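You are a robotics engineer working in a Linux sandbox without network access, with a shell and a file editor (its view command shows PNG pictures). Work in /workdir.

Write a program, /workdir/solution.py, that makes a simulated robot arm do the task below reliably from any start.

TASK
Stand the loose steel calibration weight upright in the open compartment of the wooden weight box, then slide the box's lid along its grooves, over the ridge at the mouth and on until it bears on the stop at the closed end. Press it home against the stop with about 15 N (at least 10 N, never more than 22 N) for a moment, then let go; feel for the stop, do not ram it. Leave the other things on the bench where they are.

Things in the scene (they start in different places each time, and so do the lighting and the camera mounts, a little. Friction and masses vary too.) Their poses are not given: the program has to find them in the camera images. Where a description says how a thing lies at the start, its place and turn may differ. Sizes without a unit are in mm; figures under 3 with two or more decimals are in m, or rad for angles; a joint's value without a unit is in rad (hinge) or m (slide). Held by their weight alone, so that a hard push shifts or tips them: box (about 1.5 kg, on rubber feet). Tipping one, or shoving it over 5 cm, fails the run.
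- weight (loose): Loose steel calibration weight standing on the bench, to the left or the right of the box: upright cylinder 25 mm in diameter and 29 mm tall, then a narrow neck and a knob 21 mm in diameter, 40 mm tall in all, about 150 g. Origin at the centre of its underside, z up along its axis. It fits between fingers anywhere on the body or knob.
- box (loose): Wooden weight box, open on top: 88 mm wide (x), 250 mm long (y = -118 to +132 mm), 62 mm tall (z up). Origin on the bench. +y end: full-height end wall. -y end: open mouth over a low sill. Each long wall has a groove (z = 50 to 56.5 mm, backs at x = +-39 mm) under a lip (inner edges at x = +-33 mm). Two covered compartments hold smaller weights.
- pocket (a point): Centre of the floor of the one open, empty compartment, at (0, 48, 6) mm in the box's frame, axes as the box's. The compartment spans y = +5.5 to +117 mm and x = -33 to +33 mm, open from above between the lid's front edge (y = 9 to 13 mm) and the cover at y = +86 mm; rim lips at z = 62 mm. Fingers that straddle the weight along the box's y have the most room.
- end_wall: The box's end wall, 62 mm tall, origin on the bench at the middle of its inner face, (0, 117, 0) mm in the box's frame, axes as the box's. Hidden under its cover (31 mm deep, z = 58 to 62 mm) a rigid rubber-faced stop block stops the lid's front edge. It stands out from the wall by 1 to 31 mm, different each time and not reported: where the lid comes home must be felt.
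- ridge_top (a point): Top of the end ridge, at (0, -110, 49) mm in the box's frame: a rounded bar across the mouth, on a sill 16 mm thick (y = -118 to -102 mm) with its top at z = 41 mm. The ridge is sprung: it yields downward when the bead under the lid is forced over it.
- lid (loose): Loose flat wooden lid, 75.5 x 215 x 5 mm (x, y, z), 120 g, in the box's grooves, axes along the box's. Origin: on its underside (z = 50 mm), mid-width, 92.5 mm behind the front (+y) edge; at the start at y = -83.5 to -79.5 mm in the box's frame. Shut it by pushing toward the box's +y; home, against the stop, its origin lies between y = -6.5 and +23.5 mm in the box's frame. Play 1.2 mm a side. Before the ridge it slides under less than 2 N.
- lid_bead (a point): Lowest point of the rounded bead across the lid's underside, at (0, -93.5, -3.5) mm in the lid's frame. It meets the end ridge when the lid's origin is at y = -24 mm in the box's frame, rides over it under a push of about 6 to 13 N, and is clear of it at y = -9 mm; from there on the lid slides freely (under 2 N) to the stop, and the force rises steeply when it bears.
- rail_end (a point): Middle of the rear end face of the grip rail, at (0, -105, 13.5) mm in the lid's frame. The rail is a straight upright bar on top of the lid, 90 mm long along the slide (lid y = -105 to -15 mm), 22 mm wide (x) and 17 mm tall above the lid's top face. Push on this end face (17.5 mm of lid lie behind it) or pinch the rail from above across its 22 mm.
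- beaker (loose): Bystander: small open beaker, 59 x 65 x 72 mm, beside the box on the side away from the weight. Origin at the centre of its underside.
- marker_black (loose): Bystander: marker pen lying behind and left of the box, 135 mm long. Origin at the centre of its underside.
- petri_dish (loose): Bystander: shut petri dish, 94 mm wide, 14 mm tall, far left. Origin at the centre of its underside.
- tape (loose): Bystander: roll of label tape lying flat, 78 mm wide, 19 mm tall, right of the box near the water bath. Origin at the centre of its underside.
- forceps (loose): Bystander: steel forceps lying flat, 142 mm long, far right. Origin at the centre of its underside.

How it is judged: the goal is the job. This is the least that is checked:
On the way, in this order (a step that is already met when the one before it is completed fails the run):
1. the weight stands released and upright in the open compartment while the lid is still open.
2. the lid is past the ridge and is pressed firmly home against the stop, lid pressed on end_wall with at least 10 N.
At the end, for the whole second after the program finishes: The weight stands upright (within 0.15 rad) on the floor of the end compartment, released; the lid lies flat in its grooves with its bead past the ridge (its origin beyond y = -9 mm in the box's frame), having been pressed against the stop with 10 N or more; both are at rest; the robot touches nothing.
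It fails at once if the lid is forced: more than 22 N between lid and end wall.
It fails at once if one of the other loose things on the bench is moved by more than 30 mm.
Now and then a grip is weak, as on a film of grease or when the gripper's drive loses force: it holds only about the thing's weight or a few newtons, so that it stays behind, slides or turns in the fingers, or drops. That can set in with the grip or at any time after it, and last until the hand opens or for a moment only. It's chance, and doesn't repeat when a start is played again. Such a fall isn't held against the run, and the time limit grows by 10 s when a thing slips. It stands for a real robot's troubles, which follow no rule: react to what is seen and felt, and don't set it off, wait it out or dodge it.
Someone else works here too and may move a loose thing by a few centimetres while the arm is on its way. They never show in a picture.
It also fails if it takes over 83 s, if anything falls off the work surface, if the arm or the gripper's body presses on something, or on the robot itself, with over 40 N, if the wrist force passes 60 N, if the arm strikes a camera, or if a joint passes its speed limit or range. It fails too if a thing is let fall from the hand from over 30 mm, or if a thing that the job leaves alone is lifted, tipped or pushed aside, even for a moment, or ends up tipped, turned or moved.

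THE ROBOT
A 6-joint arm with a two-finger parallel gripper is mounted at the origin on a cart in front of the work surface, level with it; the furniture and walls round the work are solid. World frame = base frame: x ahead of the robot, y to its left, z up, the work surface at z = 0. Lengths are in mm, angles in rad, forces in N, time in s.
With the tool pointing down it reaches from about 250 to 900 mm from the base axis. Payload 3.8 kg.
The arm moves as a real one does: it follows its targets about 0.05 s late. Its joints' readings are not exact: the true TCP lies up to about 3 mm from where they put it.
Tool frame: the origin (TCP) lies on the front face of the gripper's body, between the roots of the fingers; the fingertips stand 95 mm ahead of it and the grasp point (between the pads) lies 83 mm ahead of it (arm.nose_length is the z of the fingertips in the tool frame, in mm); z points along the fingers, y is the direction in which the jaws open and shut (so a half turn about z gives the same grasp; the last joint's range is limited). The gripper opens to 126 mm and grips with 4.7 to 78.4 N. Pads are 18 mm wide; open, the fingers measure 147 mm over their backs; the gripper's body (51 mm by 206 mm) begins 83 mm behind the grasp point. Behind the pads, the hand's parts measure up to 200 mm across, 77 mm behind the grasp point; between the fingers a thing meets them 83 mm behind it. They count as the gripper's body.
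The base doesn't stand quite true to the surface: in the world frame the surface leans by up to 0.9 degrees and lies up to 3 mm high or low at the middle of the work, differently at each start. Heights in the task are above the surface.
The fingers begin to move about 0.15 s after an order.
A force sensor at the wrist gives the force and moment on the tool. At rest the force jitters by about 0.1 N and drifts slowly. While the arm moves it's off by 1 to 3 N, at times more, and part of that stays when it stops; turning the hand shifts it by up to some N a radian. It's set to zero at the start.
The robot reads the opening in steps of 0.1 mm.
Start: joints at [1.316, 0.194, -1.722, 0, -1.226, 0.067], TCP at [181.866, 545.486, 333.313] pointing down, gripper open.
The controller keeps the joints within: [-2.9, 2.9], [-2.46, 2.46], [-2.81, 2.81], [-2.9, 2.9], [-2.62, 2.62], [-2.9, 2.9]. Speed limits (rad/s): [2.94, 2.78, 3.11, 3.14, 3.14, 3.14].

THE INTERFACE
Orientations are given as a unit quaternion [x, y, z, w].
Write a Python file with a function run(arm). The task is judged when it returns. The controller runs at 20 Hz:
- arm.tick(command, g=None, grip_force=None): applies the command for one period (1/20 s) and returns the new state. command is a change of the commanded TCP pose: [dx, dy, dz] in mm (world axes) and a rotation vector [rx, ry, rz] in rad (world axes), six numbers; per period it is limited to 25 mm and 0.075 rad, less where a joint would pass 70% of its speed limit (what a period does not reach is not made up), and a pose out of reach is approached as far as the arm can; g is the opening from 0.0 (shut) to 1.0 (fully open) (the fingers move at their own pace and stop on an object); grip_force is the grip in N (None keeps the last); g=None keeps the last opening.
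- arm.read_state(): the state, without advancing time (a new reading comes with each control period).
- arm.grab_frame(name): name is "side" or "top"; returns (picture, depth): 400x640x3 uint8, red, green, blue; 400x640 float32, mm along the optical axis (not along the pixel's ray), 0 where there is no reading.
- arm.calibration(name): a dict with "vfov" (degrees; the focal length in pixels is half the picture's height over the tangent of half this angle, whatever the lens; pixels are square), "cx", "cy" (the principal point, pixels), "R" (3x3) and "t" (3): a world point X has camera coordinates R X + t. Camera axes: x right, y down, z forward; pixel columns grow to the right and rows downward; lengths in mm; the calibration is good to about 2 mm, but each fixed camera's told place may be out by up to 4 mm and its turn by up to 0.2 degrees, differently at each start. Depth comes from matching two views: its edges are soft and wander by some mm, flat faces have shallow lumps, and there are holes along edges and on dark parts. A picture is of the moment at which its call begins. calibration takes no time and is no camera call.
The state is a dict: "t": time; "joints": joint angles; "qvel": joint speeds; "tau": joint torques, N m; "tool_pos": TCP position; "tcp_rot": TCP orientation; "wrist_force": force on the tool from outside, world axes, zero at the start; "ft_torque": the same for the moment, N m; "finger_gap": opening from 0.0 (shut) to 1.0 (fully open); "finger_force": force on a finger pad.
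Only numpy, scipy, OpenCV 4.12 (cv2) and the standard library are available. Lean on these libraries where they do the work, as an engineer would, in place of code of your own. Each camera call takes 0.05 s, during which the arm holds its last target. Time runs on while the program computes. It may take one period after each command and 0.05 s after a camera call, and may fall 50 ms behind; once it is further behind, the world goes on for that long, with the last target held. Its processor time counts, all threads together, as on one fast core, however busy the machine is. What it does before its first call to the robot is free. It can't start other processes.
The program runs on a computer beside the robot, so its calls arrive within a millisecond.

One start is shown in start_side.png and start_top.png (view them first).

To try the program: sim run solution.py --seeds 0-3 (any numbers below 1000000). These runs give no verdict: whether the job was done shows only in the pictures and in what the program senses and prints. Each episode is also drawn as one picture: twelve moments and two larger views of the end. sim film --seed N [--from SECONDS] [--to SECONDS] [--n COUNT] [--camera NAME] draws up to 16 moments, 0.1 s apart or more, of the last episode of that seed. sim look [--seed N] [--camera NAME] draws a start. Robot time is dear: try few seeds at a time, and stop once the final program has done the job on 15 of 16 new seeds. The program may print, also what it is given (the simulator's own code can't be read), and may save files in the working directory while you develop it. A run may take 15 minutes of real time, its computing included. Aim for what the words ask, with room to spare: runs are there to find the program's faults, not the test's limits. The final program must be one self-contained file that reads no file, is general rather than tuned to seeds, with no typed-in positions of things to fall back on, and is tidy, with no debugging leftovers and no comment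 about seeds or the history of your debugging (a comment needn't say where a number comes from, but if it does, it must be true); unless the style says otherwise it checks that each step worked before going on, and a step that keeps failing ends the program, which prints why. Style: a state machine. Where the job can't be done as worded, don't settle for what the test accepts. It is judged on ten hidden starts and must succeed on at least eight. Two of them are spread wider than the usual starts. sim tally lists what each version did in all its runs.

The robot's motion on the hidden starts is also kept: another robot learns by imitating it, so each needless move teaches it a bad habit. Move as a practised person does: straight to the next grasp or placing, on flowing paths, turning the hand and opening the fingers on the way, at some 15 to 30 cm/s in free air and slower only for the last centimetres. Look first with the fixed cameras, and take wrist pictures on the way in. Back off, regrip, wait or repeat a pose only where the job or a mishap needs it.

View /workdir/start_side.png

View /workdir/start_top.png

```bash
cd /workdir; ls -la; sim --help; sim run --help; sim film --help; sim look --help; python3 -c "import matplotlib; print(matplotlib.__version__)"; nproc
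```

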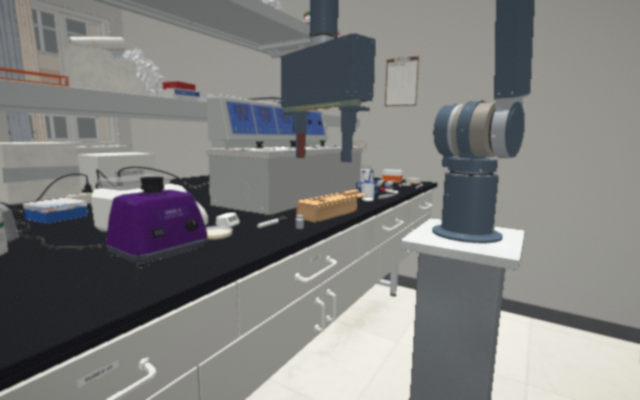

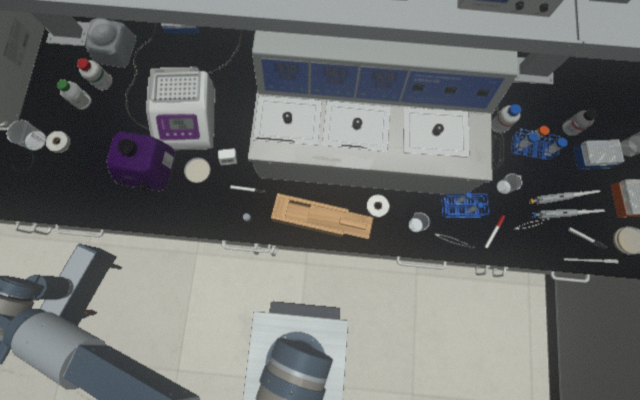

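```text
total 688
drwxr-xr-x  3 agent agent   4096 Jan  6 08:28 .
drwxr-xr-x 23 root  root    4096 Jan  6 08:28 ..
drwxr-xr-x  2 agent agent   4096 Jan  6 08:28 pics
-rw-r--r--  1 agent agent 297624 Jan  1  1970 start_side.png
-rw-r--r--  1 agent agent 392809 Jan  1  1970 start_top.png
usage: sim [-h] {run,look,film,tally} ...

positional arguments:
  {run,look,film,tally}

options:
  -h, --help            show this help message and exit
usage: sim run [-h] [--seeds SEEDS] [--film] program

positional arguments:
  program

options:
  -h, --help     show this help message and exit
  --seeds SEEDS
  --film
usage: sim film [-h] [--seed SEED] [--from START] [--to STOP] [--n N]
                [--camera CAMERA]

options:
  -h, --help       show this help message and exit
  --seed SEED
  --from START
  --to STOP
  --n N
  --camera CAMERA
usage: sim look [-h] [--seed SEED] [--camera CAMERA]

options:
  -h, --help       show this help message and exit
  --seed SEED
  --camera CAMERA
4
Traceback (most recent call last):
  File "<string>", line 1, in <module>
    import matplotlib; print(matplotlib.__version__)
    ^^^^^^^^^^^^^^^^^
ModuleNotFoundError: No module named 'matplotlib'
```

```bash
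cd /workdir; mkdir -p data; cat > cap.py <<'E'
import numpy as np, pickle, time, os
def run(arm):
    d={'state':arm.read_state()}
    for n in ('top','side'):
        d[n]=[arm.grab_frame(n) for _ in range(4)]
        d[n+'_cal']=arm.calibration(n)
    k=len(os.listdir('/workdir/data'))
    pickle.dump(d,open('/workdir/data/c%02d_%d.pkl'%(k,int(time.time()*1000)%100000),'wb'))
    print(k,d['state'],d['top_cal'],d['side_cal'],arm.nose_length, [a for a in dir(arm) if a[0]!='_'])
E
sim run cap.py --seeds 0-5; ls data pics
```

```text
seed 0: ran (1.7 s)
  peaks (forces smoothed over 0.04 s; joint_speed as a share of its limit): {'wrist_N': 0.02, 'joint_speed': 0.0}
  printed:
    1 {'t': 0.0, 'joints': array([ 1.31619823e+00,  1.94219634e-01, -1.72381816e+00,  7.71646971e-05,
           -1.22569616e+00,  6.71934158e-02]), 'qvel': array([ 0.00130406, -0.00076192, -0.00369202, -0.0011205 , -0.00130737,
           -0.00040328]), 'tau': array([-2.66192487e-02, -3.45314388e+01,  2.33584810e+01, -8.89346333e-01,
           -2.96008459e-02,  2.36441485e-03]), 'tool_pos': array([181.70010203, 544.9186917 , 332.20920568]), 'tcp_rot': array([ 8.11261347e-01,  5.84682717e-01, -8.47728826e-04,  6.54957042e-04]), 'wrist_force': array([0., 0., 0.]), 'ft_torque': array([-5.98847270e-05, -8.42597240e-04,  5.09695833e-04]), 'finger_force': 0.0, 'finger_gap': 0.9997305009511731} {'vfov': 53.57158752737998, 'cx': 311.7390122646363, 'cy': 201.07764134100788, 'R': array([[-0.00296636, -0.99997035, -0.00710619],
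           [-0.97805347,  0.00438166, -0.20830796],
           [ 0.20833292,  0.00633232, -0.97803747]]), 't': array([1.55024152e-01, 5.28816450e+02, 1.27422059e+03])} {'vfov': 59.83168662218604, 'cx': 321.25409610809044, 'cy': 196.81580278216802, 'R': array([[-0.85168841, -0.52365336, -0.02034736],
           [-0.07463044,  0.1596301 , -0.98435183],
           [ 0.5187072 , -0.83684251, -0.17503559]]), 't': array([ 417.40356686,  112.27529958, 1061.73979285])} 94.8 ['Unreachable', 'calibration', 'grab_frame', 'nose_length', 'read_state', 'tick']
seed 1: ran (1.7 s)
  peaks (forces smoothed over 0.04 s; joint_speed as a share of its limit): {'wrist_N': 0.02, 'joint_speed': 0.0}
  printed:
    2 {'t': 0.0, 'joints': array([ 1.31620940e+00,  1.94212438e-01, -1.72382802e+00,  7.64789748e-05,
           -1.22570009e+00,  6.72014177e-02]), 'qvel': array([-0.00058476,  0.00055373, -0.00309737, -0.00011977,  0.00377111,
            0.0022512 ]), 'tau': array([-4.51368499e-01, -3.40210417e+01,  2.34900212e+01, -9.18190477e-01,
            1.22479617e-02,  5.54267044e-03]), 'tool_pos': array([181.69282629, 544.9154848 , 332.20859433]), 'tcp_rot': array([ 8.11260352e-01,  5.84684091e-01, -8.50052966e-04,  6.57313995e-04]), 'wrist_force': array([0., 0., 0.]), 'ft_torque': array([0.00976618, 0.00651041, 0.00368   ]), 'finger_force': 0.0, 'finger_gap': 0.9997305009511731} {'vfov': 53.57158752737998, 'cx': 311.7390122646363, 'cy': 201.07764134100788, 'R': array([[-0.01900341, -0.9998035 ,  0.0056428 ],
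           [-0.98488169,  0.01774725, -0.17231683],
           [ 0.17218283, -0.0088321 , -0.98502542]]), 't': array([ -11.73931741,  499.77588517, 1286.74799138])} {'vfov': 59.83168662218604, 'cx': 321.25409610809044, 'cy': 196.81580278216802, 'R': array([[-0.86066258, -0.50916807,  0.00279308],
           [-0.10290777,  0.16857067, -0.98030297],
           [ 0.49866814, -0.84399752, -0.19747982]]), 't': array([ 415.33739891,  114.81452902, 1072.28634258])} 94.8 ['Unreachable', 'calibration', 'grab_frame', 'nose_length', 'read_state', 'tick']
seed 2: ran (1.7 s)
  peaks (forces smoothed over 0.04 s; joint_speed as a share of its limit): {'wrist_N': 0.01, 'joint_speed': 0.0}
  printed:
    0 {'t': 0.0, 'joints': array([ 1.31620359e+00,  1.94224802e-01, -1.72381873e+00,  7.61686479e-05,
           -1.22569754e+00,  6.72040636e-02]), 'qvel': array([-0.00077867, -0.00126831,  0.00166967,  0.00104578,  0.00202356,
           -0.00208698]), 'tau': array([ 6.53968294e-02, -5.15500805e+01,  2.33268616e+01, -8.82005839e-01,
           -3.71617309e-02, -4.30309786e-03]), 'tool_pos': array([181.69729961, 544.91916146, 332.20601939]), 'tcp_rot': array([ 8.11262793e-01,  5.84680704e-01, -8.50165930e-04,  6.57594912e-04]), 'wrist_force': array([0., 0., 0.]), 'ft_torque': array([-0.00014992,  0.00141881,  0.00106992]), 'finger_force': 0.0, 'finger_gap': 0.9997305009511731} {'vfov': 53.57158752737998, 'cx': 311.7390122646363, 'cy': 201.07764134100788, 'R': array([[-0.02412455, -0.99955194, -0.0177177 ],
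           [-0.97842999,  0.02724452, -0.20477423],
           [ 0.20516519,  0.01239545, -0.97864886]]), 't': array([-1.19787278e+00,  5.12068944e+02,  1.29877141e+03])} {'vfov': 59.83168662218604, 'cx': 321.25409610809044, 'cy': 196.81580278216802, 'R': array([[-0.84723891, -0.53025255, -0.03191343],
           [-0.07097583,  0.17253404, -0.9824431 ],
           [ 0.52644911, -0.83009893, -0.18381267]]), 't': array([ 446.35062926,  114.58394628, 1048.54690335])} 94.8 ['Unreachable', 'calibration', 'grab_frame', 'nose_length', 'read_state', 'tick']
seed 3: ran (1.7 s)
  peaks (forces smoothed over 0.04 s; joint_speed as a share of its limit): {'wrist_N': 0.07, 'joint_speed': 0.0}
  printed:
    3 {'t': 0.0, 'joints': array([ 1.31619274e+00,  1.94217350e-01, -1.72335136e+00,  7.25638433e-05,
           -1.22569213e+00,  6.71996923e-02]), 'qvel': array([-0.00151343,  0.00151953,  0.01089955,  0.00153458, -0.00015279,
           -0.00174475]), 'tau': array([ 5.02781451e-01, -5.13929979e+01,  3.43212175e+01, -8.39008260e-01,
           -2.94230916e-02, -8.47652124e-04]), 'tool_pos': array([181.75479066, 545.11198851, 332.43689998]), 'tcp_rot': array([ 8.11264508e-01,  5.84678716e-01, -6.64160567e-04,  5.05733894e-04]), 'wrist_force': array([0., 0., 0.]), 'ft_torque': array([-0.00768837,  0.00120421,  0.00586104]), 'finger_force': 0.0, 'finger_gap': 0.9997305009511731} {'vfov': 53.57158752737998, 'cx': 311.7390122646363, 'cy': 201.07764134100788, 'R': array([[-0.01222788, -0.99986684, -0.01080643],
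           [-0.97849183,  0.01419071, -0.2057969 ],
           [ 0.20592285,  0.00805755, -0.97853506]]), 't': array([  -5.76634777,  509.72889781, 1289.01670911])} {'vfov': 59.83168662218604, 'cx': 321.25409610809044, 'cy': 196.81580278216802, 'R': array([[-0.83737267, -0.54644994,  0.01412369],
           [-0.11009636,  0.14328943, -0.98353797],
           [ 0.53543049, -0.82514278, -0.1801488 ]]), 't': array([ 428.60561208,  117.05528834, 1052.53244884])} 94.8 ['Unreachable', 'calibration', 'grab_frame', 'nose_length', 'read_state', 'tick']
seed 4: ran (1.7 s)
  peaks (forces smoothed over 0.04 s; joint_speed as a share of its limit): {'wrist_N': 0.03, 'joint_speed': 0.0}
  printed:
    5 {'t': 0.0, 'joints': array([ 1.31620745e+00,  1.94211811e-01, -1.72382741e+00,  8.07041817e-05,
           -1.22569964e+00,  6.71995753e-02]), 'qvel': array([-0.00032624,  0.00079702, -0.00101319, -0.00152993, -0.00107638,
            0.00105402]), 'tau': array([-3.12721423e-01, -3.39956665e+01,  2.34957166e+01, -9.06179262e-01,
           -9.37197895e-04, -3.20707601e-03]), 'tool_pos': array([181.69298308, 544.91565856, 332.20903414]), 'tcp_rot': array([ 8.11260802e-01,  5.84683469e-01, -8.50673175e-04,  6.55244660e-04]), 'wrist_force': array([0., 0., 0.]), 'ft_torque': array([ 0.00136386, -0.00255087,  0.01193681]), 'finger_force': 0.0, 'finger_gap': 0.9997305009511731} {'vfov': 53.57158752737998, 'cx': 311.7390122646363, 'cy': 201.07764134100788, 'R': array([[-0.07060135, -0.99749794, -0.00364837],
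           [-0.97668381,  0.06987061, -0.20299465],
           [ 0.20274166, -0.0107684 , -0.97917305]]), 't': array([  16.51636772,  536.00707356, 1270.85791105])} {'vfov': 59.83168662218604, 'cx': 321.25409610809044, 'cy': 196.81580278216802, 'R': array([[-0.84542307, -0.53295037,  0.03498205],
           [-0.1233131 ,  0.1310454 , -0.98367728],
           [ 0.51966693, -0.83593721, -0.17650856]]), 't': array([ 425.55205814,  151.77010769, 1067.99488802])} 94.8 ['Unreachable', 'calibration', 'grab_frame', 'nose_length', 'read_state', 'tick']
seed 5: ran (1.7 s)
  peaks (forces smoothed over 0.04 s; joint_speed as a share of its limit): {'wrist_N': 0.04, 'joint_speed': 0.0}
  printed:
    4 {'t': 0.0, 'joints': array([ 1.31620265e+00,  1.94222897e-01, -1.72381967e+00,  7.19098795e-05,
           -1.22569181e+00,  6.71957400e-02]), 'qvel': array([ 7.99874440e-04,  3.05896137e-03, -9.92015028e-04, -2.70867001e-03,
           -3.28089365e-04, -7.00029559e-05]), 'tau': array([-4.07812288e-02, -5.16679014e+01,  2.33008019e+01, -8.86180892e-01,
           -4.90317248e-02,  2.80319821e-03]), 'tool_pos': array([181.69906513, 544.91978517, 332.20687041]), 'tcp_rot': array([ 8.11260214e-01,  5.84684288e-01, -8.46310734e-04,  6.56996461e-04]), 'wrist_force': array([0., 0., 0.]), 'ft_torque': array([-0.01148787, -0.00404041, -0.00098008]), 'finger_force': 0.0, 'finger_gap': 0.9997305009511731} {'vfov': 53.57158752737998, 'cx': 311.7390122646363, 'cy': 201.07764134100788, 'R': array([[-0.03566169, -0.99922802, -0.01648041],
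           [-0.97568821,  0.0383804 , -0.21577641],
           [ 0.21624236,  0.00838479, -0.97630371]]), 't': array([   2.16994652,  521.16893564, 1296.26808566])} {'vfov': 59.83168662218604, 'cx': 321.25409610809044, 'cy': 196.81580278216802, 'R': array([[-0.85483116, -0.51818097, -0.02742551],
           [-0.07731459,  0.1794504 , -0.98072423],
           [ 0.51311415, -0.83623324, -0.19346275]]), 't': array([ 436.58948282,  100.40801365, 1047.00427224])} 94.8 ['Unreachable', 'calibration', 'grab_frame', 'nose_length', 'read_state', 'tick']
6 run
data:
c00_4003.pkl
c01_4029.pkl
c02_4040.pkl
c03_4089.pkl
c04_9137.pkl
c05_9178.pkl

pics:
```

```bash
cd /workdir; cat > v.py <<'E'
import pickle,glob,cv2,numpy as np
fs=sorted(glob.glob('data/c*.pkl'))
def cloud(dep,c):
    f=200/np.tan(np.radians(c['vfov'])/2)
    v,u=np.mgrid[:400,:640]
    P=np.stack([(u-c['cx'])/f*dep,(v-c['cy'])/f*dep,dep],-1)
    return (P-c['t'])@c['R']
if __name__=='__main__':
  rows=[];rows2=[]
  for fn in fs:
    d=pickle.load(open(fn,'rb'))
    im,dep=d['top'][0]
    W=cloud(dep,d['top_cal'])
    z=np.clip((W[...,2]+10)/90*255,0,255).astype(np.uint8)
    zc=cv2.applyColorMap(z,cv2.COLORMAP_TURBO); zc[dep==0]=0
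    s=np.s_[165:265,210:450]
    rows.append(cv2.resize(np.hstack([im[...,::-1][s],zc[s]]),None,fx=4,fy=4,interpolation=cv2.INTER_NEAREST))
    im,dep=d['side'][0]
    W=cloud(dep,d['side_cal'])
    z=np.clip((W[...,2]+10)/90*255,0,255).astype(np.uint8)
    zc=cv2.applyColorMap(z,cv2.COLORMAP_TURBO); zc[dep==0]=0
    s=np.s_[160:250,250:410]
    rows2.append(cv2.resize(np.hstack([im[...,::-1][s],zc[s]]),None,fx=5,fy=5,interpolation=cv2.INTER_NEAREST))
  cv2.imwrite('a.png',np.vstack(rows[:3]));cv2.imwrite('b.png',np.vstack(rows[3:6]))
  cv2.imwrite('c.png',np.vstack(rows2[:3]));cv2.imwrite('d.png',np.vstack(rows2[3:6]))
E
python3 v.py; ls . pics
```

View /workdir/a.png

View /workdir/b.png

View /workdir/c.png

View /workdir/d.png

```text
.:
a.png
b.png
c.png
cap.py
d.png
data
pics
start_side.png
start_top.png
v.py

pics:
```

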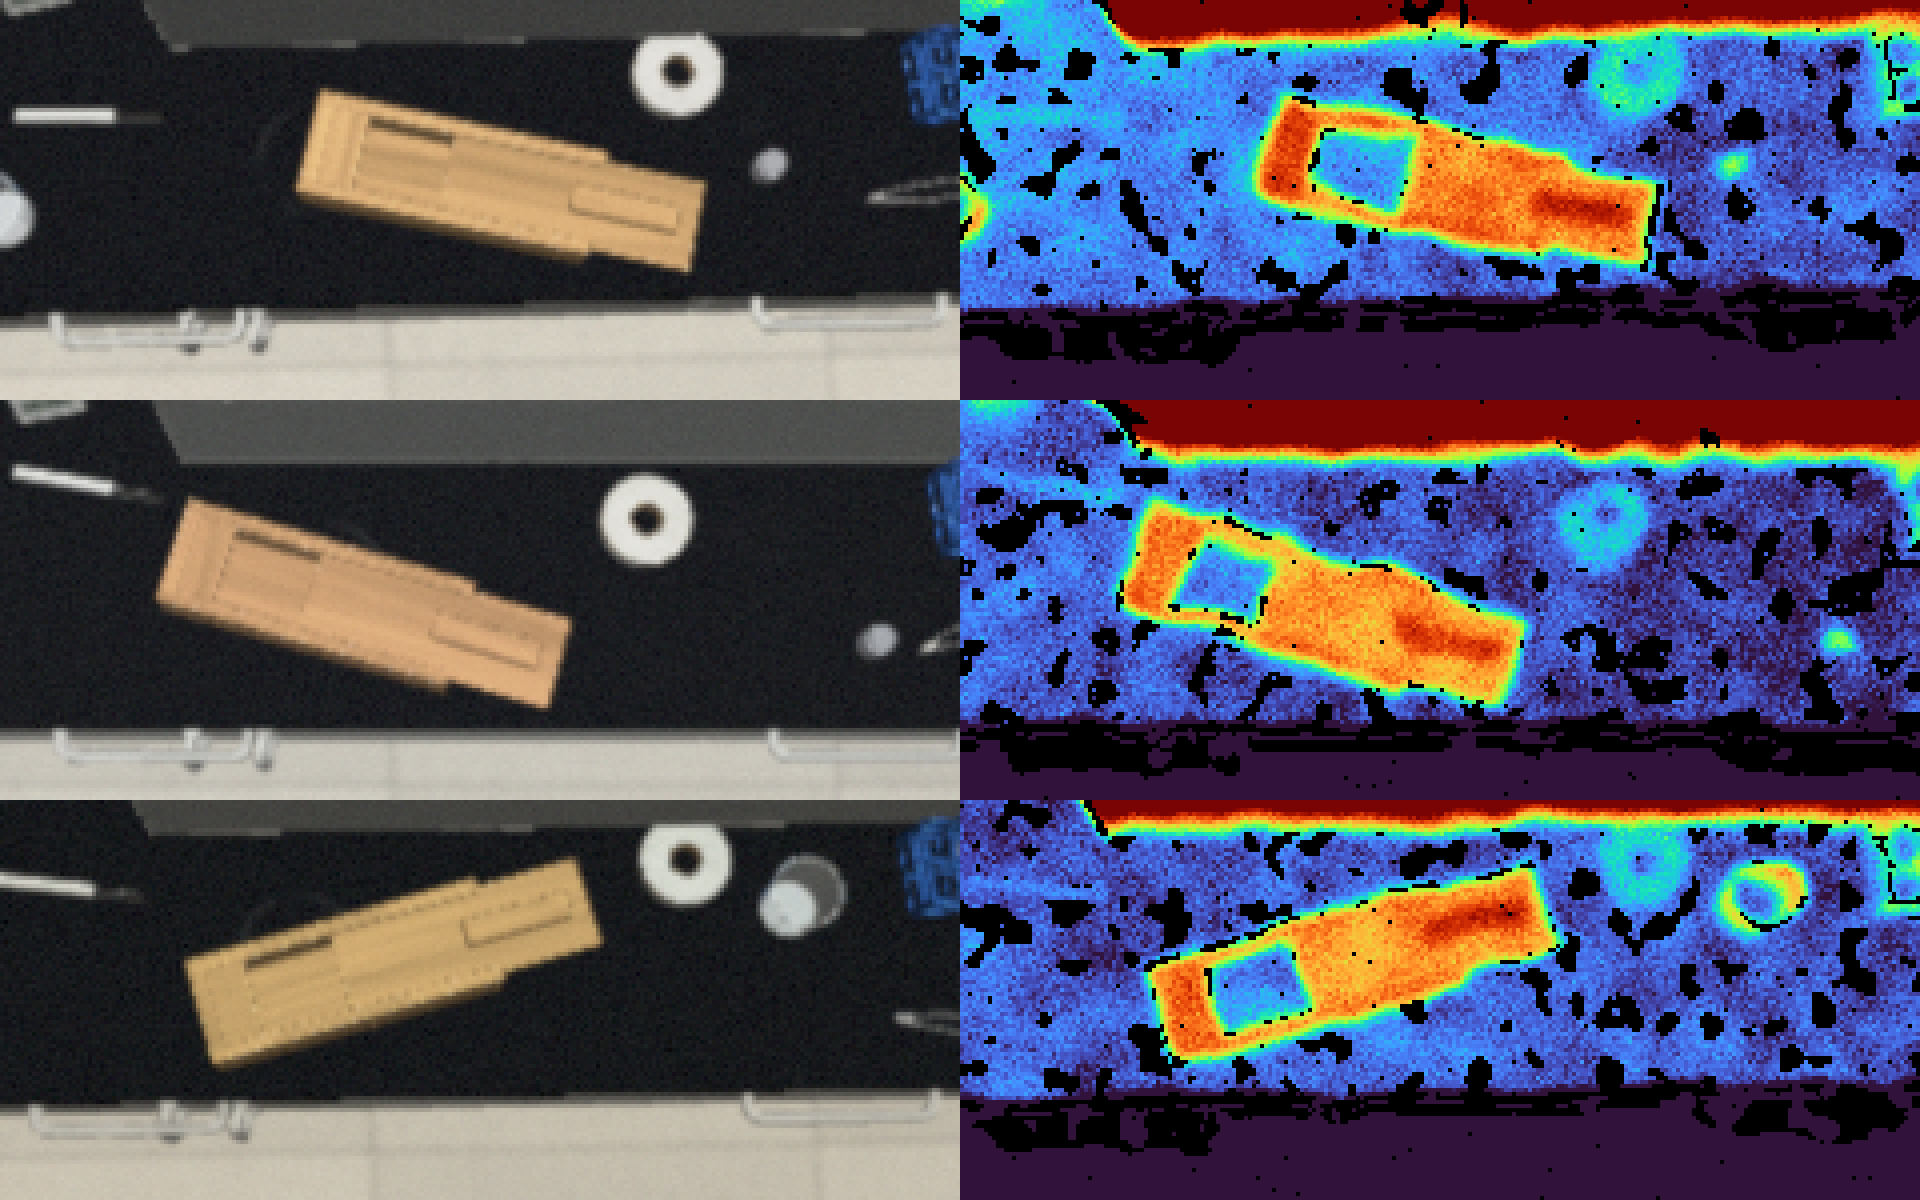

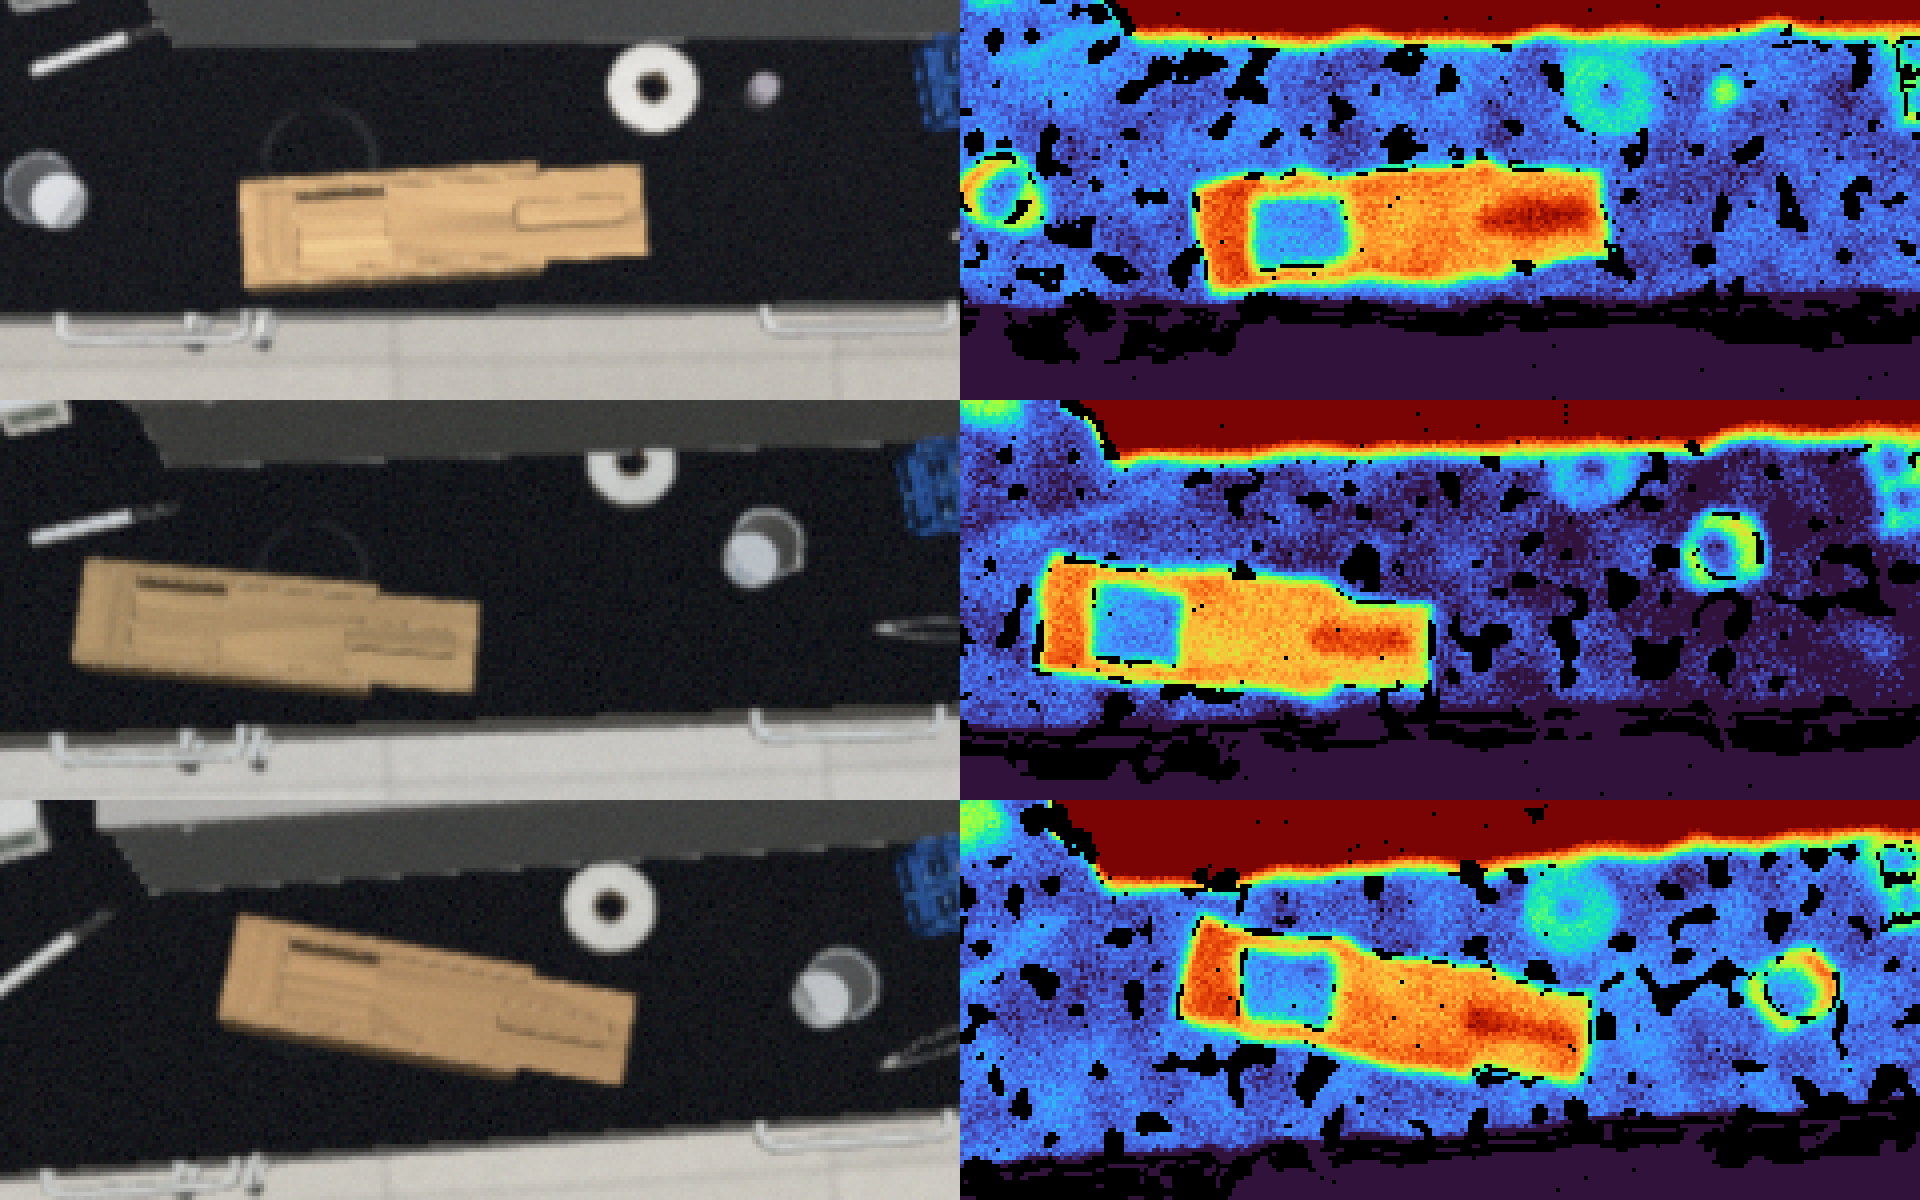

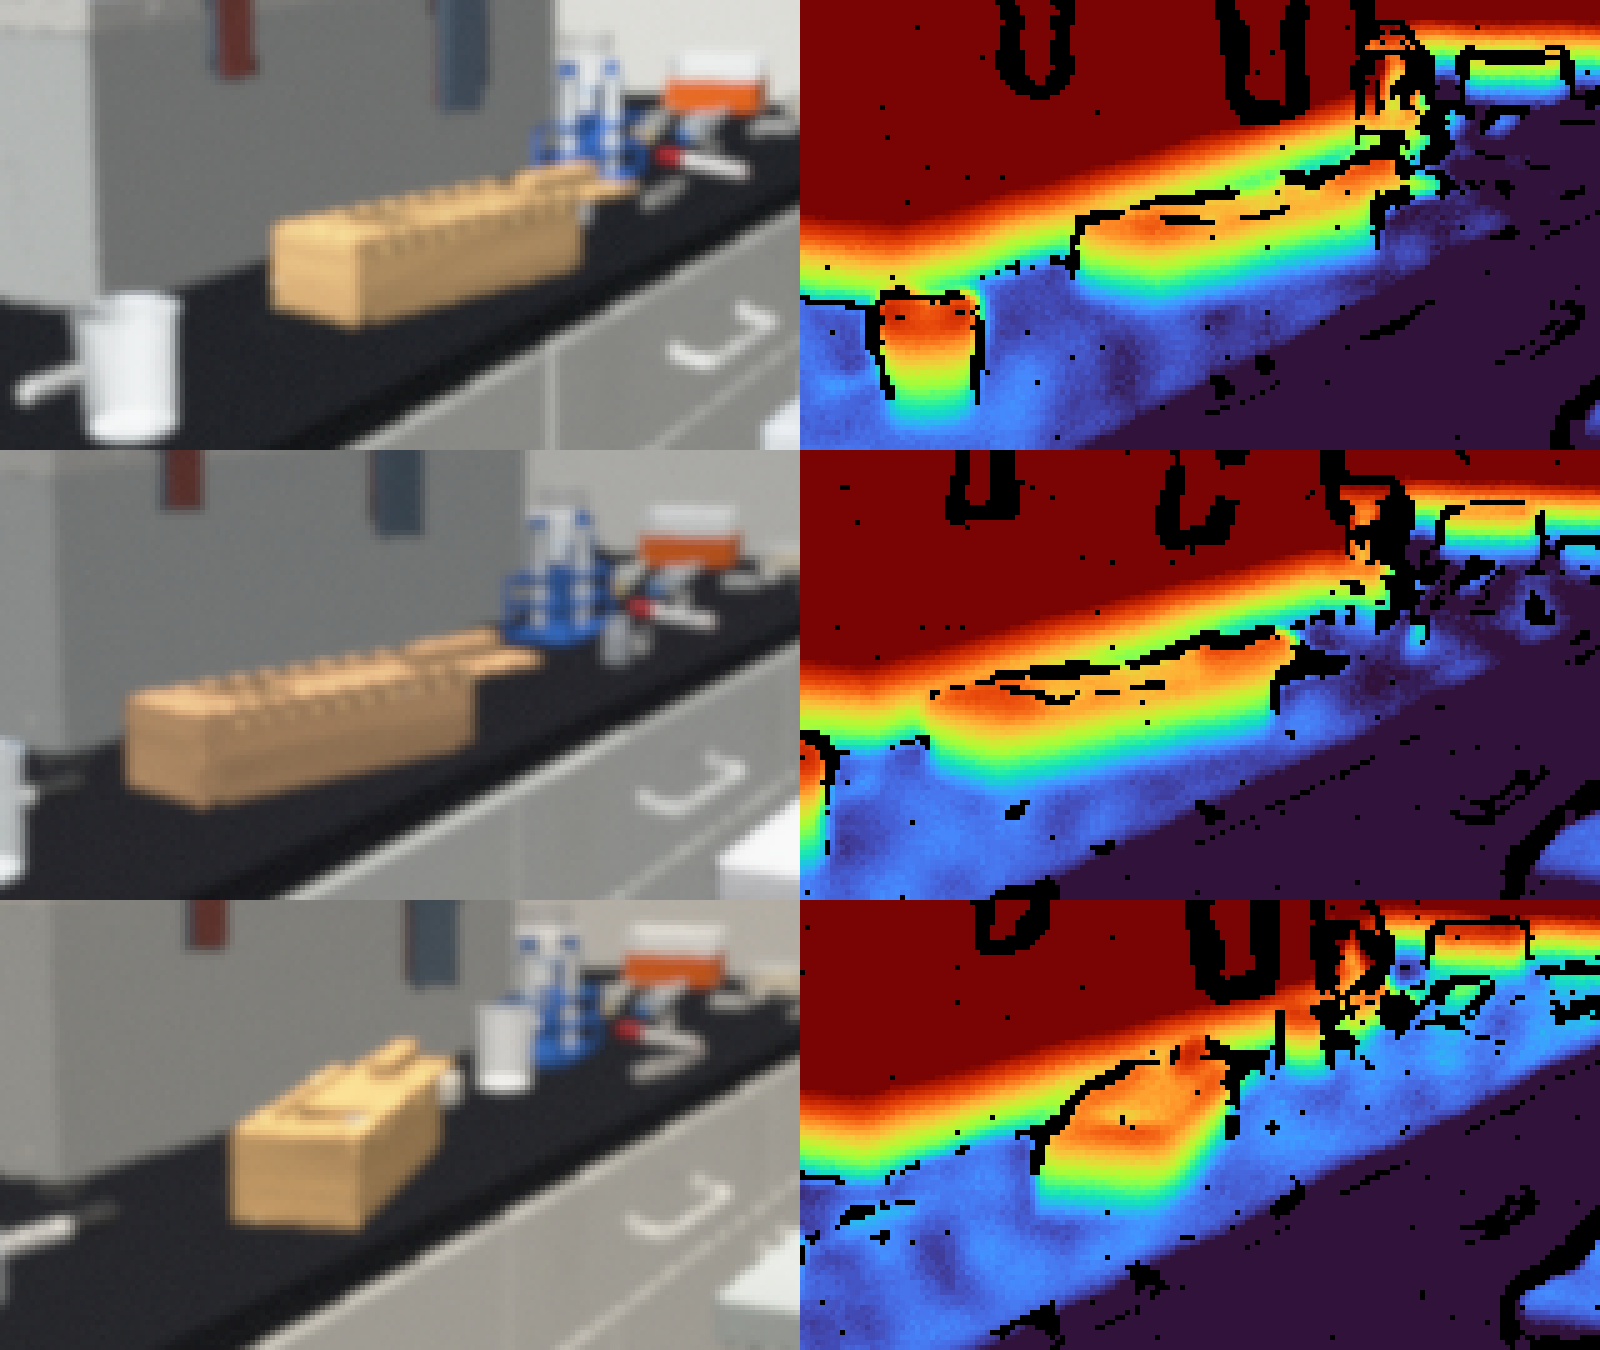

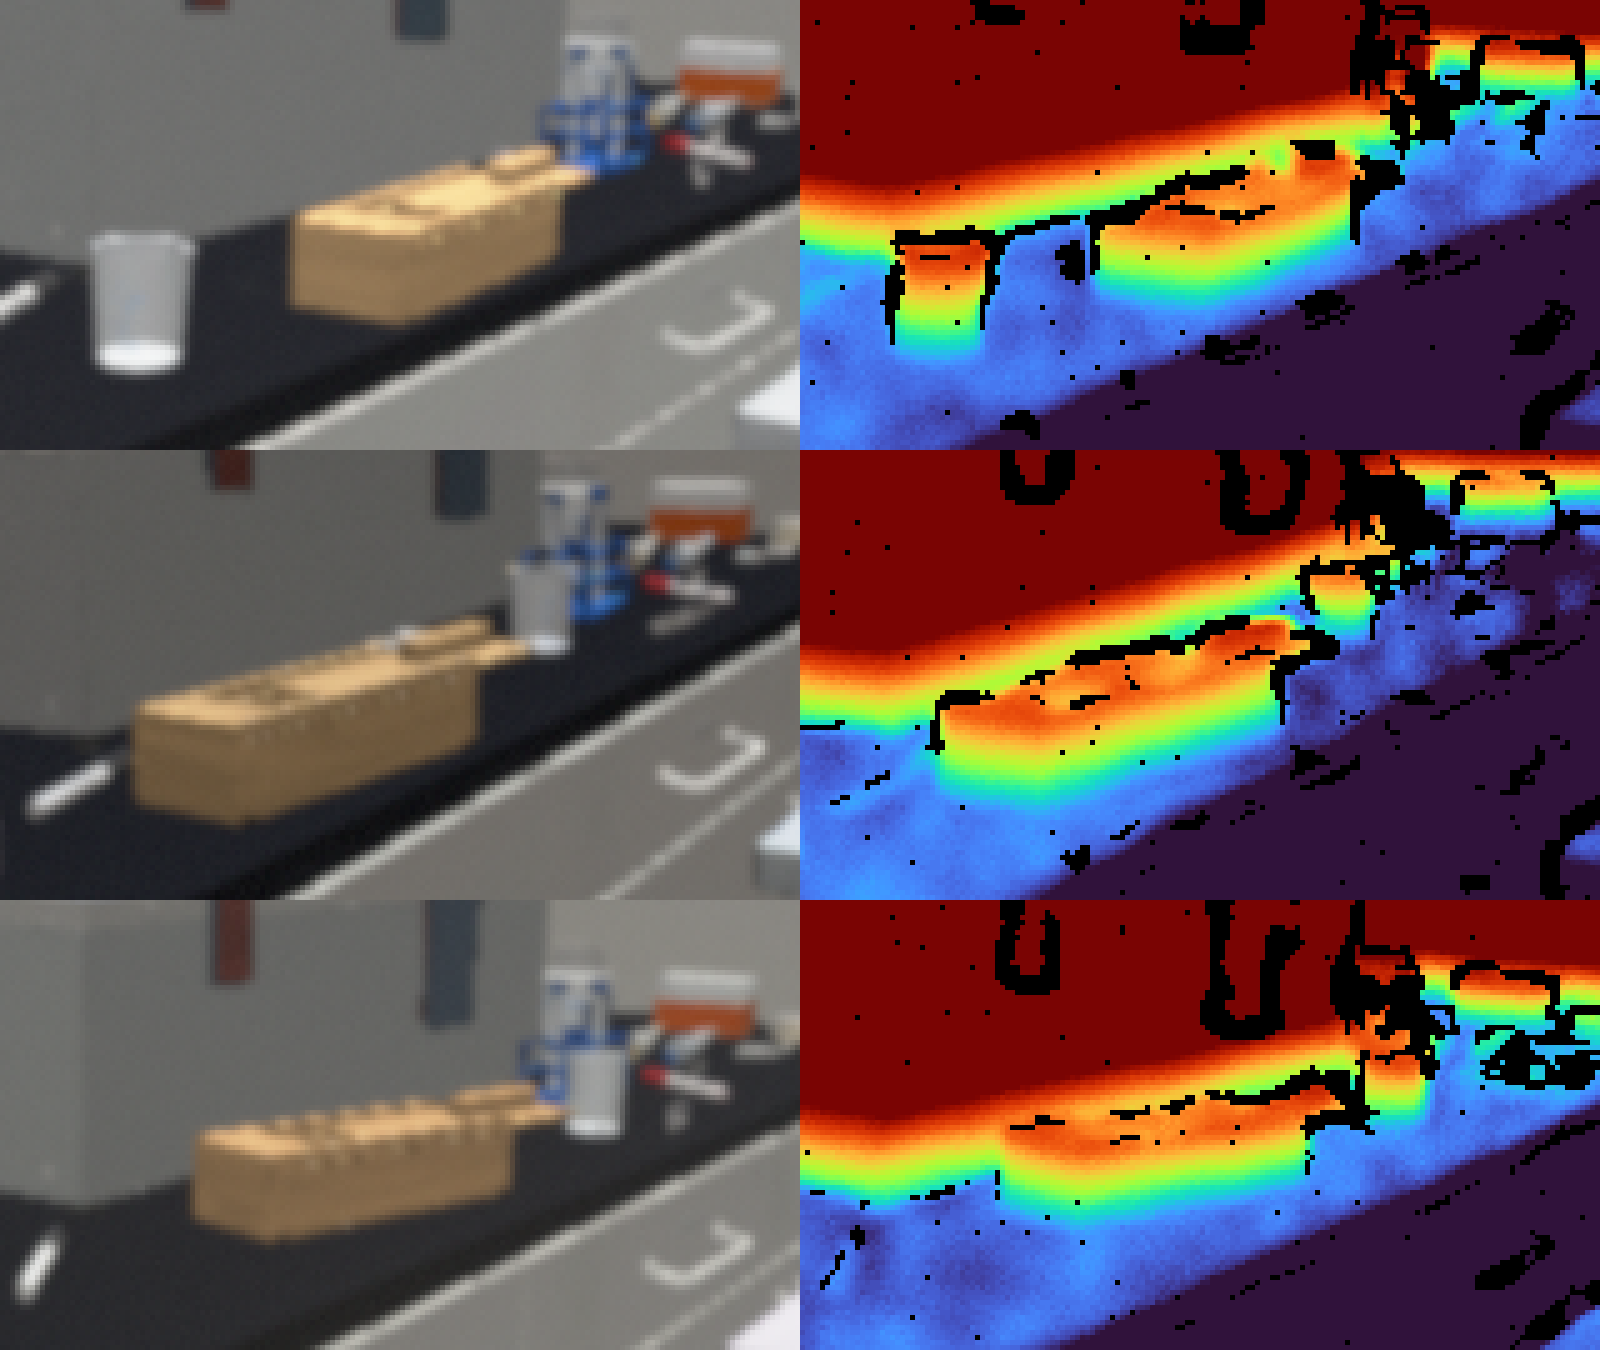

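```bash
cd /workdir; cat > v2.py <<'E'
from v import *
rows=[]
for fn in fs:
    d=pickle.load(open(fn,'rb'))
    c=d['top_cal']
    im=np.mean([x[0] for x in d['top']],0).astype(np.uint8)
    dep=d['top'][0][1]
    D=np.array([x[1] for x in d['top']]); ok=(D>0).all(0)
    print('temporal depth sd',np.median(D.std(0)[ok]), 'holes',(D[0]==0).mean(),(D==0).all(0).mean(),'cam',-c['R'].T@c['t'], -d['side_cal']['R'].T@d['side_cal']['t'])
    W=cloud(dep,c)
    f=200/np.tan(np.radians(c['vfov'])/2)
    X,Y=np.meshgrid(np.arange(650,250,-1.),np.arange(750,-750,-1.),indexing='ij')
    P=np.stack([X,Y,0*X+20],-1)@c['R'].T+c['t']
    u=(P[...,0]/P[...,2]*f+c['cx']).astype('f4');v=(P[...,1]/P[...,2]*f+c['cy']).astype('f4')
    o=cv2.remap(im[...,::-1],u,v,cv2.INTER_CUBIC).copy()
    for y in range(-700,701,100): cv2.putText(o,str(y),(750-y,390),0,.4,(0,0,255)); cv2.line(o,(750-y,360),(750-y,400),(0,0,255))
    for x in range(300,650,50): cv2.putText(o,str(x),(0,650-x),0,.4,(0,0,255)); cv2.line(o,(0,650-x),(60,650-x),(0,0,255))
    rows.append(o[:, :])
    m=(abs(W[...,1]+100)<200)&(W[...,0]>450)&(W[...,0]<800)&(dep>0)
    for x in range(480,800,20):
        k=m&(abs(W[...,0]-x)<10)
        if fn==fs[0] and k.any():print(x,np.percentile(W[...,2][k],[5,50,95]).round())
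cv2.imwrite('a.png',np.vstack(rows[:3]));cv2.imwrite('b.png',np.vstack(rows[3:6]))
E
python3 v2.py
```

View /workdir/a.png

View /workdir/b.png

```text
temporal depth sd 3.1040611 holes 0.0992890625 0.026828125 cam [ 234.53203243  -31.24726085 1375.87846039] [-165.70827292 1087.30659443  319.55298701]
480 [-1. 54. 66.]
500 [-5. 22. 65.]
520 [-5. 16. 66.]
540 [-1.  8. 62.]
560 [-2.  6. 27.]
580 [-2.  4. 20.]
600 [  1. 109. 240.]
620 [ 26. 233. 246.]
640 [236. 241. 246.]
660 [237. 242. 246.]
680 [237. 242. 247.]
700 [236. 241. 246.]
720 [237. 241. 246.]
740 [237. 242. 268.]
760 [237. 241. 252.]
780 [236. 241. 246.]
temporal depth sd 3.0262487 holes 0.0973359375 0.0252265625 cam [ 251.74912785  -10.23085008 1356.39326159] [-186.8551399  1089.16125696  304.8537047 ]
temporal depth sd 3.0925848 holes 0.09932421875 0.0251328125 cam [ 270.4411263    -9.2419736  1353.66551386] [-165.43437274 1097.12919012  323.14786087]
temporal depth sd 3.0918784 holes 0.09578125 0.0283203125 cam [ 233.25706178  -23.38530456 1366.18635151] [-191.76797854 1085.92827394  298.68728355]
temporal depth sd 3.0890424 holes 0.0953359375 0.0254296875 cam [ 228.26770603  -28.70334141 1378.0430656 ] [-156.25940838 1083.75387932  313.0025849 ]
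temporal depth sd 3.023128 holes 0.09976953125 0.02452734375 cam [ 267.0196629    -7.29099757 1353.25664394] [-176.51485347 1099.68601304  322.91636665]
```

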